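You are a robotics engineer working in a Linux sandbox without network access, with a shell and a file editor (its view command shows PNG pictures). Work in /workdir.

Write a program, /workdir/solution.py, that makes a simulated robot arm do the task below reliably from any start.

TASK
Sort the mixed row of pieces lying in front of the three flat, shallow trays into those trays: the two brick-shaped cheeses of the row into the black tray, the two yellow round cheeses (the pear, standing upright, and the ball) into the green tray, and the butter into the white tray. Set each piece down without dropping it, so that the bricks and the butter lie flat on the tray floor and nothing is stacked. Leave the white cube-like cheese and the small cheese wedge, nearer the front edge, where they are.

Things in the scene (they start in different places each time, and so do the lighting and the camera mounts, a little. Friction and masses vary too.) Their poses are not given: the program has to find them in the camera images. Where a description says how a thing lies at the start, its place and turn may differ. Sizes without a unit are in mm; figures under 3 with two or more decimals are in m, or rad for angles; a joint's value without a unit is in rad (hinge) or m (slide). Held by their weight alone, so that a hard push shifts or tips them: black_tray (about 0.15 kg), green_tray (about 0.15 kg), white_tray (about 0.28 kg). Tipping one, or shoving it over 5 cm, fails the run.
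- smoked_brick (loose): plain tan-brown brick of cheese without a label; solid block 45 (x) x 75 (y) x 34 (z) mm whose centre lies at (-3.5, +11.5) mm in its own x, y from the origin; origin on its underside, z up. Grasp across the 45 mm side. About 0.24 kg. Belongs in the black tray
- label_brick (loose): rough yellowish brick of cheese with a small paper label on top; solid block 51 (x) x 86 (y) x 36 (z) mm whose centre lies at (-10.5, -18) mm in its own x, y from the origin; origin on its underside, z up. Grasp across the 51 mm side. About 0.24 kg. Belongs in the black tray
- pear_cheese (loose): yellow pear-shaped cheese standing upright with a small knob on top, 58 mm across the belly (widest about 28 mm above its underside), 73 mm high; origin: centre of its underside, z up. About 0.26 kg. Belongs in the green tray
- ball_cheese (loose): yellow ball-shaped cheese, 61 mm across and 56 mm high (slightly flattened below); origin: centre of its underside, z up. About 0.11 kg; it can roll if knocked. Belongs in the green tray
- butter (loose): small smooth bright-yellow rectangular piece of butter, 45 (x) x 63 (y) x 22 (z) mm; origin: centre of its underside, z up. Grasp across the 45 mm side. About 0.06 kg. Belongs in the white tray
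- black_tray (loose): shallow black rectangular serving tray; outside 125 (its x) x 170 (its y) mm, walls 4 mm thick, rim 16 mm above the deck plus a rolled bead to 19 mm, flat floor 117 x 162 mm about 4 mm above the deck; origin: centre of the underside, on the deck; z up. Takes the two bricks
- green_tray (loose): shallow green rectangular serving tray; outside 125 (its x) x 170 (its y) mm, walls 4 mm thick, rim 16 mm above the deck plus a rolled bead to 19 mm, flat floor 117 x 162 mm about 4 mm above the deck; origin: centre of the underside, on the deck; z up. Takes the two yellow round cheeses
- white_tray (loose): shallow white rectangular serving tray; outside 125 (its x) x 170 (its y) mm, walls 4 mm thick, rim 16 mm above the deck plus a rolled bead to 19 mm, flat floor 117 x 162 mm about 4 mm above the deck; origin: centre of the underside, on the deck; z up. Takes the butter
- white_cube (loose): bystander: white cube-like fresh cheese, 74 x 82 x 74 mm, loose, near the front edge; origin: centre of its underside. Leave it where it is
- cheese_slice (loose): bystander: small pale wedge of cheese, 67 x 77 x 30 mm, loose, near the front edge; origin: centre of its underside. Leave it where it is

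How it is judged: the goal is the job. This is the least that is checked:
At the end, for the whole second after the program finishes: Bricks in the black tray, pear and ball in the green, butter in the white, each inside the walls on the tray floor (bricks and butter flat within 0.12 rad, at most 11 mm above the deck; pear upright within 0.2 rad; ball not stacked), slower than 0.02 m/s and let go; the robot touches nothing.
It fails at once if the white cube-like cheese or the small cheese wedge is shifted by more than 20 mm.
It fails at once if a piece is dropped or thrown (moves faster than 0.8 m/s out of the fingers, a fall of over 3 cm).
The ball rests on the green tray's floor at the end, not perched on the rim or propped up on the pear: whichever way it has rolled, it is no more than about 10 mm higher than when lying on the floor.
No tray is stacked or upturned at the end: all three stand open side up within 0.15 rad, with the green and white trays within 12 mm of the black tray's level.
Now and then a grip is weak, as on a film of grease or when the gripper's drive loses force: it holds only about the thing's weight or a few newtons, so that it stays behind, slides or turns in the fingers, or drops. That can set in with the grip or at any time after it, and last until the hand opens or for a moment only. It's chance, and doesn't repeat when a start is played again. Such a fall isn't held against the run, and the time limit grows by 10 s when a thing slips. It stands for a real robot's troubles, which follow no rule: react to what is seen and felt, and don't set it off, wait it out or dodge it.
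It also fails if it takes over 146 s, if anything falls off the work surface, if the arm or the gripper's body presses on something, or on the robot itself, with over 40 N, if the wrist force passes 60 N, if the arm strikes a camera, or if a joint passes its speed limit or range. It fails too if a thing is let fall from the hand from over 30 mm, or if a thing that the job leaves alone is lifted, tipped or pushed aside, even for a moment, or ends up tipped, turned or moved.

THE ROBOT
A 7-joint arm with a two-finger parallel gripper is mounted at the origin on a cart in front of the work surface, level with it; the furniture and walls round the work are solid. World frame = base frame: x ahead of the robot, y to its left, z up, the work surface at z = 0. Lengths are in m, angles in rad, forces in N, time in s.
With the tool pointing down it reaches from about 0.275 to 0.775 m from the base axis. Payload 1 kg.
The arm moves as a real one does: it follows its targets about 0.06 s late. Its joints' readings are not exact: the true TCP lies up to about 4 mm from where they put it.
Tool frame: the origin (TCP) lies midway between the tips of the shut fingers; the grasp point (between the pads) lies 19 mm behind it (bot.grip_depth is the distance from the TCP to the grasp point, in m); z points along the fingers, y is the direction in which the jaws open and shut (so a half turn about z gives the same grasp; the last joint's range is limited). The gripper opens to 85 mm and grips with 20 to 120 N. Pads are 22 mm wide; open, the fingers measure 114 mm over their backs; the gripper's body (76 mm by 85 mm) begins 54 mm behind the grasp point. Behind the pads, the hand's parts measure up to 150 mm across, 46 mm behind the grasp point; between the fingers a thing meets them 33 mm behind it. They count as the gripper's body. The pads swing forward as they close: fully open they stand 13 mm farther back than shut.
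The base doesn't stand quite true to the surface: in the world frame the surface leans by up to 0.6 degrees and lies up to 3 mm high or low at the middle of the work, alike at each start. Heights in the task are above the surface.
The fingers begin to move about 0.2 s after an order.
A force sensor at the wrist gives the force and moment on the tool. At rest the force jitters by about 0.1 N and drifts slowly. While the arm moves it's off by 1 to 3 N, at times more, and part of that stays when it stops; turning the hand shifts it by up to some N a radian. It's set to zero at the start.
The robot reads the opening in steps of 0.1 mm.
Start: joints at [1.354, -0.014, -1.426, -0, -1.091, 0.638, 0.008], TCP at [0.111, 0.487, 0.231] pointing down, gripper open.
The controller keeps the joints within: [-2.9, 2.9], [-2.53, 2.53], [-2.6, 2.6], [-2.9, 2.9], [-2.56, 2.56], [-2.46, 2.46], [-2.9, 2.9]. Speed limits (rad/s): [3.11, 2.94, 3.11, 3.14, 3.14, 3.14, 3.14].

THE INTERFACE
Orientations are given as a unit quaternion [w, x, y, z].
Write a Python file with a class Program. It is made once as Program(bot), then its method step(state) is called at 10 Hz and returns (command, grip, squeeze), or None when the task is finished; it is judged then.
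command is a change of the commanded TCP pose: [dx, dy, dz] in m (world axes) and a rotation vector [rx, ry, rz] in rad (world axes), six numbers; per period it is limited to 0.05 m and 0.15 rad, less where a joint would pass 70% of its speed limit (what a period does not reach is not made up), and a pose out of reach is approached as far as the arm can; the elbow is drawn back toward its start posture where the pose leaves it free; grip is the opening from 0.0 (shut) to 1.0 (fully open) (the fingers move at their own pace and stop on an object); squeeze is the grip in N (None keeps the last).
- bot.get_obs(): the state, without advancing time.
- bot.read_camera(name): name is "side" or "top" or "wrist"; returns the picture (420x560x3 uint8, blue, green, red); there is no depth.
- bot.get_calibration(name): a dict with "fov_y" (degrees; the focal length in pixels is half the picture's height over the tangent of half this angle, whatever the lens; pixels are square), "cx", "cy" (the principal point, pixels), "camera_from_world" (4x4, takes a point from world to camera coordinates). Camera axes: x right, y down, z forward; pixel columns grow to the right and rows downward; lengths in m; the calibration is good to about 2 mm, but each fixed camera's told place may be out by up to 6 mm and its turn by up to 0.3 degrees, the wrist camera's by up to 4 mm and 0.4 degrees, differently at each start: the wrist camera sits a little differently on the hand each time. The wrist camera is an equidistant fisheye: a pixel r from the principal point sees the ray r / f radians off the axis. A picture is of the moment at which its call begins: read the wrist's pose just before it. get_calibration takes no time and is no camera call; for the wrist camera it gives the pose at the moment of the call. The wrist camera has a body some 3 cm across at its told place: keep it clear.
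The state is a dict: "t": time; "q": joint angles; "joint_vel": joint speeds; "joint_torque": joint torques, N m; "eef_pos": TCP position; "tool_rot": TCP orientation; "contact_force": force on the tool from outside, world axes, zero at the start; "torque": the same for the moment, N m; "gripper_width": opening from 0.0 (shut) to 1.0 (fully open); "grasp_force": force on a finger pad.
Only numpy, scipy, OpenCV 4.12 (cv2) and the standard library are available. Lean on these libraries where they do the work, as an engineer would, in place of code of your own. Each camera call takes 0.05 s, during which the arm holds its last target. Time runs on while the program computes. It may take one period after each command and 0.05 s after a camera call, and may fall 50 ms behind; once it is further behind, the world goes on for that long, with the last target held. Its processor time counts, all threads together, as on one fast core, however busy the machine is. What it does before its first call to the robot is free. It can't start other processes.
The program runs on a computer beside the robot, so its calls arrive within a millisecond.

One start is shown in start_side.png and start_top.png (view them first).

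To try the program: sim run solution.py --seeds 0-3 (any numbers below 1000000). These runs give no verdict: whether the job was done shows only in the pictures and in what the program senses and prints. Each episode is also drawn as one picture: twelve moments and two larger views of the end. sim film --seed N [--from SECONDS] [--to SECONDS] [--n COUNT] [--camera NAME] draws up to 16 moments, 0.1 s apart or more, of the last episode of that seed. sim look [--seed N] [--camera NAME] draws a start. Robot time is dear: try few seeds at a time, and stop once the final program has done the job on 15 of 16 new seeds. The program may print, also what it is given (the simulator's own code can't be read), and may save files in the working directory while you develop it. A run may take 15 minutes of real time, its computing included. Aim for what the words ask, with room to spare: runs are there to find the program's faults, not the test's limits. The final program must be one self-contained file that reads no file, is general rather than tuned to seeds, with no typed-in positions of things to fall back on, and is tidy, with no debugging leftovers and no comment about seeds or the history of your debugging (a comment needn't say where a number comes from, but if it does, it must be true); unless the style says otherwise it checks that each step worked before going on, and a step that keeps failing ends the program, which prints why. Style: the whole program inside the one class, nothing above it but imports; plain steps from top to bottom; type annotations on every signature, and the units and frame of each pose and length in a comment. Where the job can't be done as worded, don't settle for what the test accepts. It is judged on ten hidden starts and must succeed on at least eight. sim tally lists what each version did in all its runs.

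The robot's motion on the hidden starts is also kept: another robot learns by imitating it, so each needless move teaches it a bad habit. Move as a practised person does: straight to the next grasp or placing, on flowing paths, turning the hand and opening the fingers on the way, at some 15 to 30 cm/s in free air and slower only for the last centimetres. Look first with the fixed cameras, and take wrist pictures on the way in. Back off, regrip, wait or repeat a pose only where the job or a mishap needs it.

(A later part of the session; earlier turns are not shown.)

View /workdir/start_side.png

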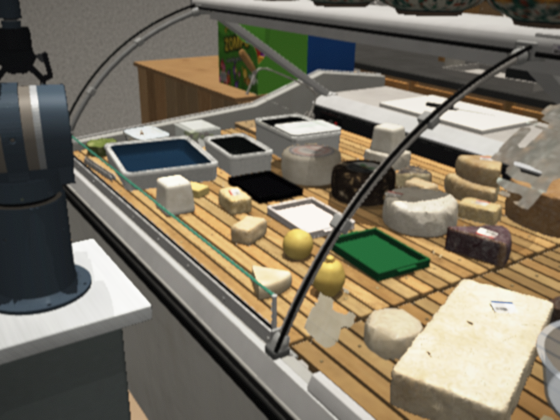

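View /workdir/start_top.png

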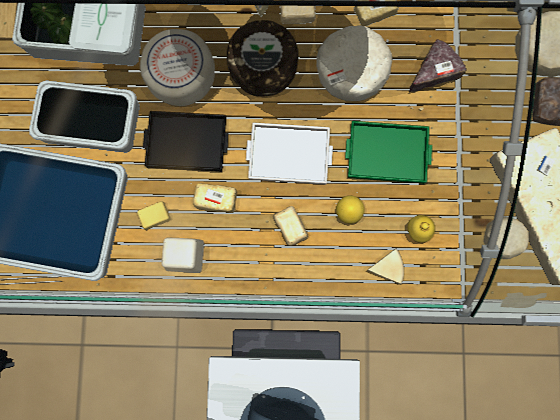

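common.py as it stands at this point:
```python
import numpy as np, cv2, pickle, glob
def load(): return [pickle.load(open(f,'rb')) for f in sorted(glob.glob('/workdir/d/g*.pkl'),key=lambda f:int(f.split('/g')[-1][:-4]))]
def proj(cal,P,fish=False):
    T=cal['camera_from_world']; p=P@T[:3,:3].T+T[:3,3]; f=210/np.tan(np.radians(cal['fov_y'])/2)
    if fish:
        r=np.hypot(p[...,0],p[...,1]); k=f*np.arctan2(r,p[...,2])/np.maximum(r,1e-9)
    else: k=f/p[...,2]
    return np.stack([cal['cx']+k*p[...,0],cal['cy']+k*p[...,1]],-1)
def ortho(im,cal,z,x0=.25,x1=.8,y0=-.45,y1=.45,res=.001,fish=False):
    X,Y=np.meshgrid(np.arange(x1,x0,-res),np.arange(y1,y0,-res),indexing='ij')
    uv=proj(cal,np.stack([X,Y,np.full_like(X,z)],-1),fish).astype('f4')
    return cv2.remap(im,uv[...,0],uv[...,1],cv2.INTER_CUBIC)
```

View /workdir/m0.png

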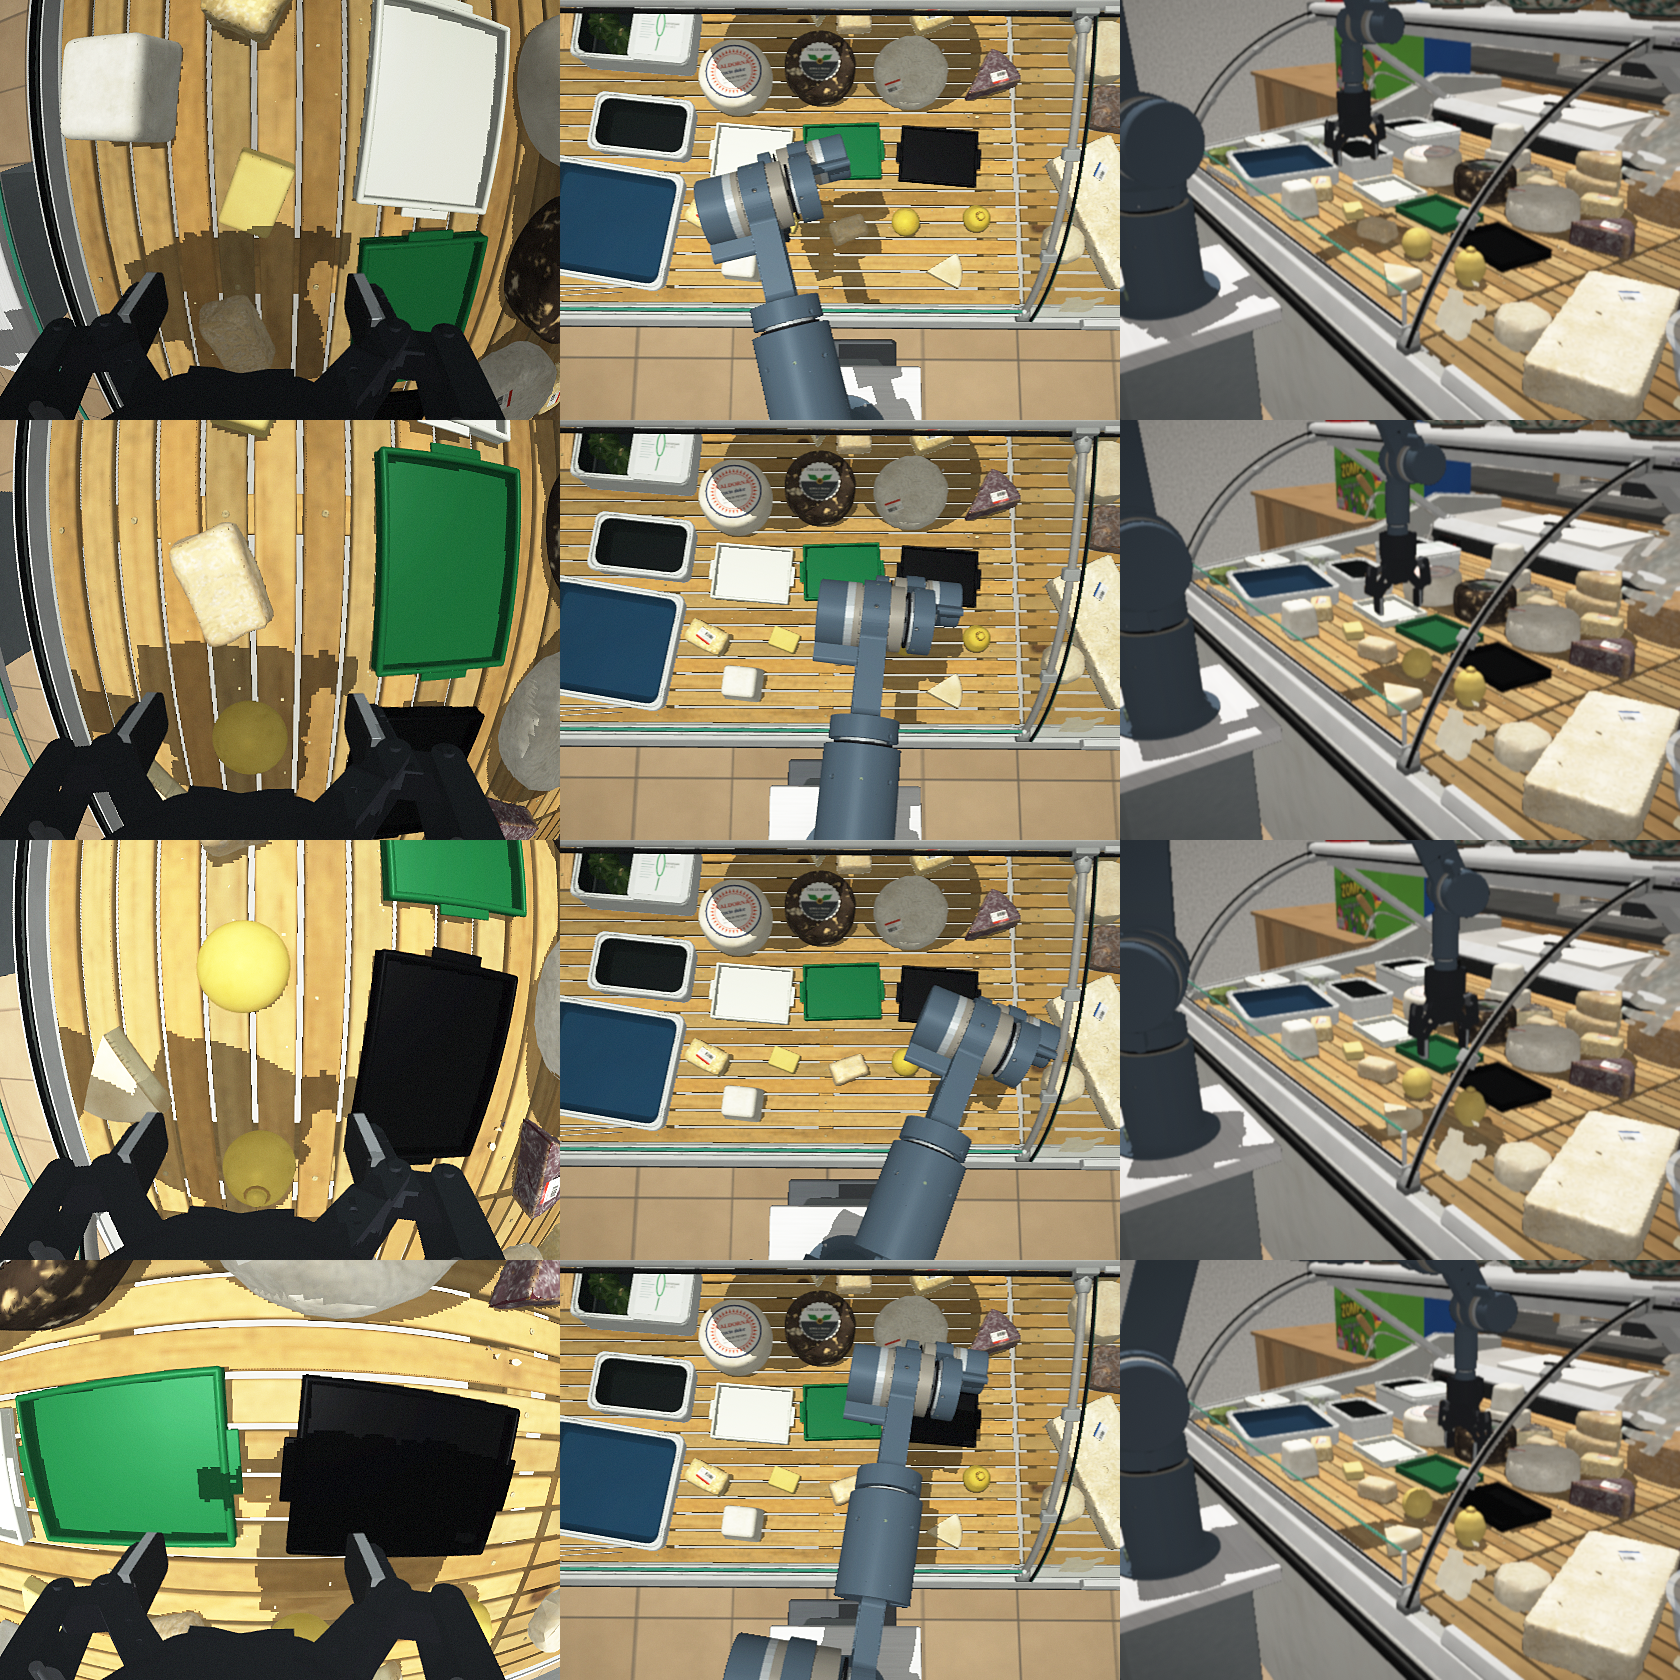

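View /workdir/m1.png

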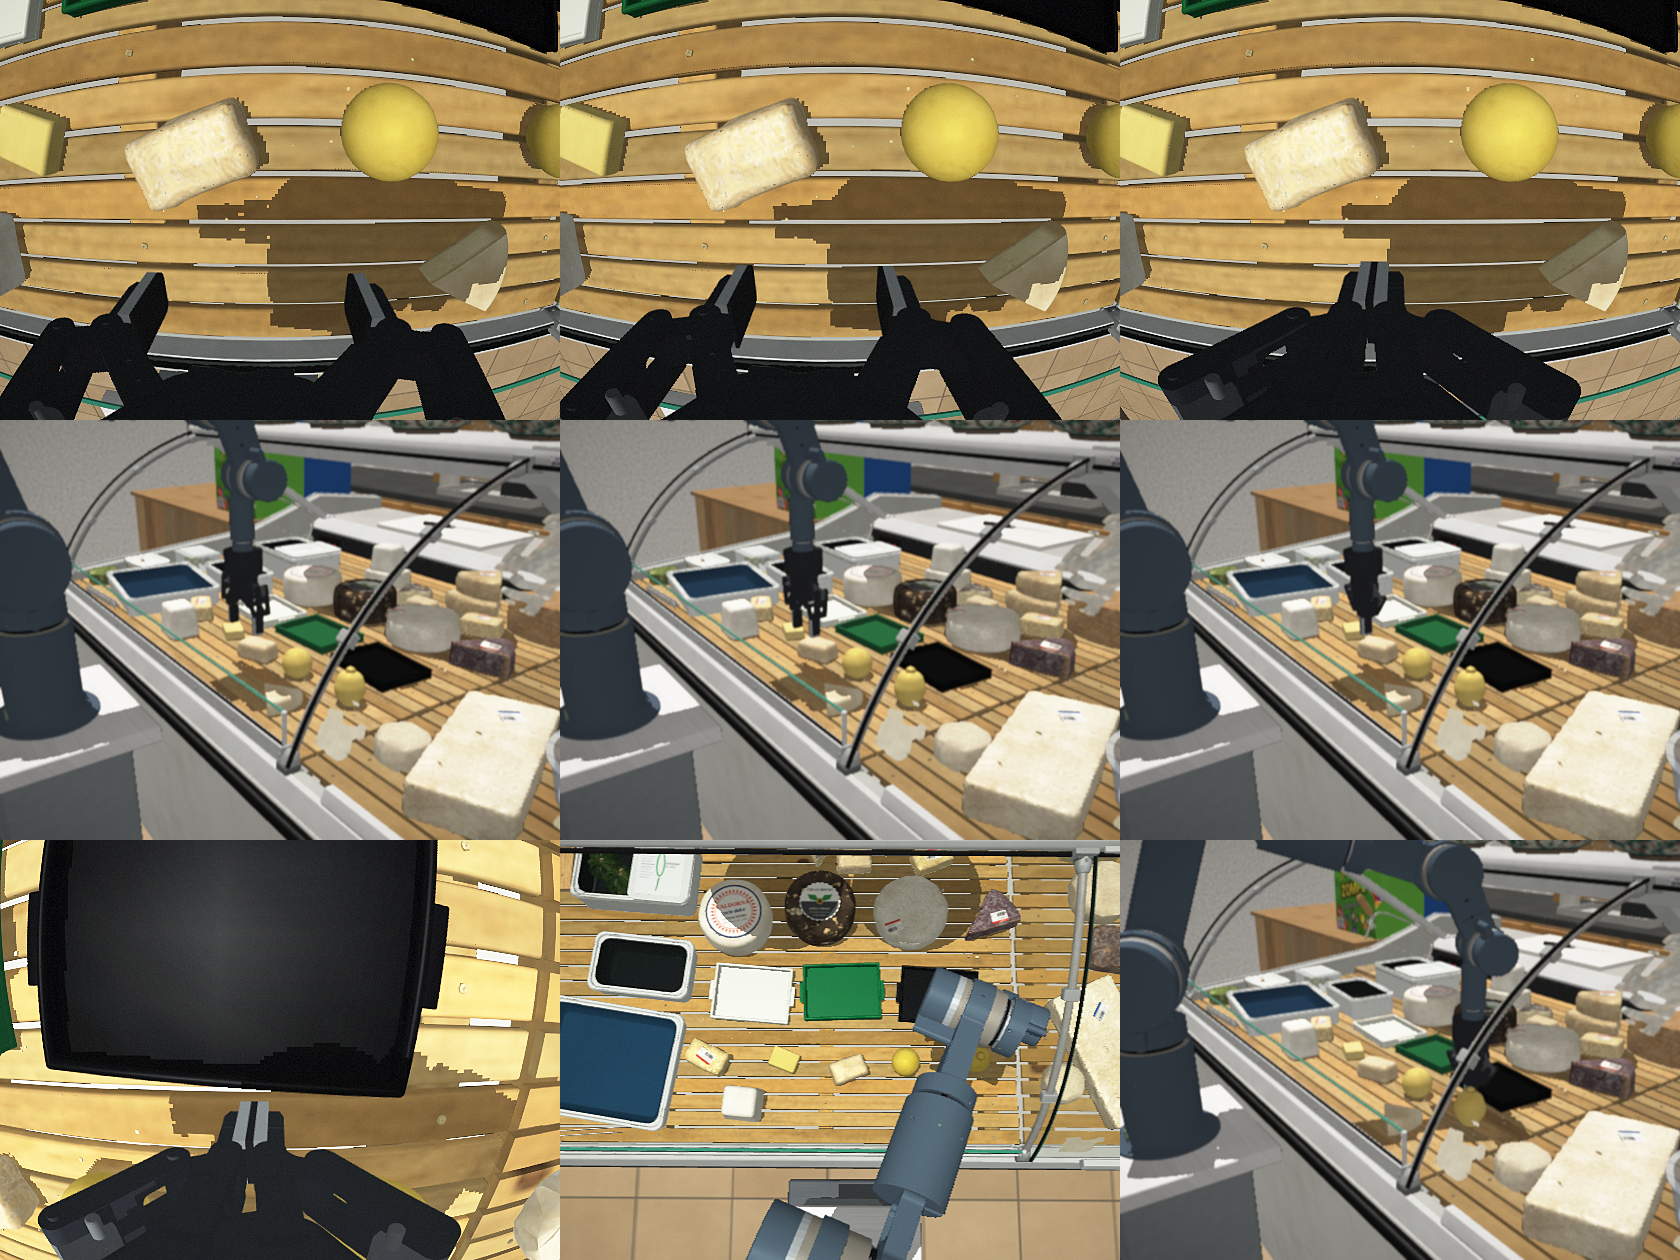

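```bash
cd /workdir; cat > kin.py <<'E'
from common import *
from scipy.spatial.transform import Rotation as R
from scipy.optimize import least_squares
np.set_printoptions(precision=4,suppress=True,linewidth=200)
def fk(q,L):
    r=R.from_euler('z',q[0]).as_matrix(); p=np.array([0,0,L[0]])+r@[L[6],L[7],0]; out=[(p,r)]
    Y=lambda a:R.from_euler('y',a).as_matrix(); Z=lambda a:R.from_euler('z',a).as_matrix()
    r=r@Y(q[1]); p=p+r@[0,0,L[1]]; out.append((p,r))
    r=r@Y(-q[2])@Z(q[3]); p=p+r@[L[5],0,L[2]]; out.append((p,r))
    r=r@Y(-q[4]); p=p+r@[0,0,L[3]]; out.append((p,r))
    r=r@Y(q[5]); p=p+r@[0,0,L[4]]; out.append((p,r@Z(q[6])))
    return out
if __name__=='__main__':
    log,P=pickle.load(open('d/probe.pkl','rb'))
    S=[s for s,c in log[::3]]
    r=least_squares(lambda L:np.r_[np.concatenate([fk(s['q'],L)[-1][0]-s['eef_pos'] for s in S]),1e-3*L[5:]],[.3,.4,.4,.1,.27,0,0,0]); L=r.x; print(L,abs(r.fun).max())
    ims=[]
    for k in (1,3,8):
      d=P[k]; F=fk(d['st']['q'],L); print([f[0] for f in F]); row=[]
      for c in ('top','side'):
        im=cv2.resize(d[c],None,fx=4,fy=4,interpolation=cv2.INTER_CUBIC)
        for j in (2,3):
          p,r_=F[j]
          for t in np.arange(-.12,.121,.02):
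            for rad in (0,.04,-.04):
              cv2.circle(im,tuple((proj(d[c+'_cal'],p+r_[:,1]*t+rad*np.cross(r_[:,1],[0,0,1]))*4+1.5).astype(int)),5 if abs(t)<1e-6 else 2,(0,0,255) if j==3 else (0,255,0),-1)
        u,v=(proj(d[c+'_cal'],F[3][0])*4).astype(int); v=max(v,280)
        row.append(im[v-280:v+280,u-400:u+300] if u>400 else im[:560,:700])
      ims.append(np.hstack(row))
    cv2.imwrite('m.png',np.vstack(ims))
    for d in P[4:7]:
      Tw=np.eye(4); Tw[:3,:3]=R.from_quat(d['st']['tool_rot'],scalar_first=True).as_matrix(); Tw[:3,3]=d['st']['eef_pos']
      print(np.linalg.inv(d['wrist_cal']['camera_from_world']@Tw))
    for d in (P[4],P[5],P[6]):
      o=ortho(d['wrist'],d['wrist_cal'],.08,.33,.45,-.14,.04,.00025,True)
E
python3 kin.py
```

View /workdir/m.png

```text
[ 0.289   0.292   0.4312  0.1314  0.3125  0.      0.     -0.0038] 1.4486592944340515e-05
[array([-0.0004, -0.0038,  0.289 ]), array([-0.0101, -0.0028,  0.5809]), array([ 0.4164, -0.0457,  0.5336]), array([ 0.4701, -0.0509,  0.4138]), array([ 0.4703, -0.0505,  0.1013])]
[array([-0.0006, -0.0038,  0.289 ]), array([ 0.1065, -0.0209,  0.5602]), array([ 0.5287, -0.0885,  0.5043]), array([ 0.5997, -0.0997,  0.3942]), array([ 0.6007, -0.0993,  0.0818])]
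[array([-0.0014, -0.0035,  0.289 ]), array([ 0.0899, -0.0414,  0.5638]), array([ 0.4702, -0.1992,  0.4357]), array([ 0.5197, -0.2198,  0.3158]), array([ 0.5202, -0.22  ,  0.0033])]
[[ 0.     -0.9517 -0.3072  0.0783]
 [ 1.     -0.0002  0.0009  0.0124]
 [-0.0009 -0.3072  0.9517 -0.1431]
 [ 0.      0.      0.      1.    ]]
[[ 0.     -0.9516 -0.3072  0.0783]
 [ 1.     -0.0003  0.0009  0.0124]
 [-0.0009 -0.3072  0.9516 -0.1431]
 [ 0.      0.      0.      1.    ]]
[[ 0.     -0.9516 -0.3072  0.0783]
 [ 1.     -0.0002  0.0009  0.0123]
 [-0.0009 -0.3072  0.9516 -0.1431]
 [ 0.      0.      0.      1.    ]]
```

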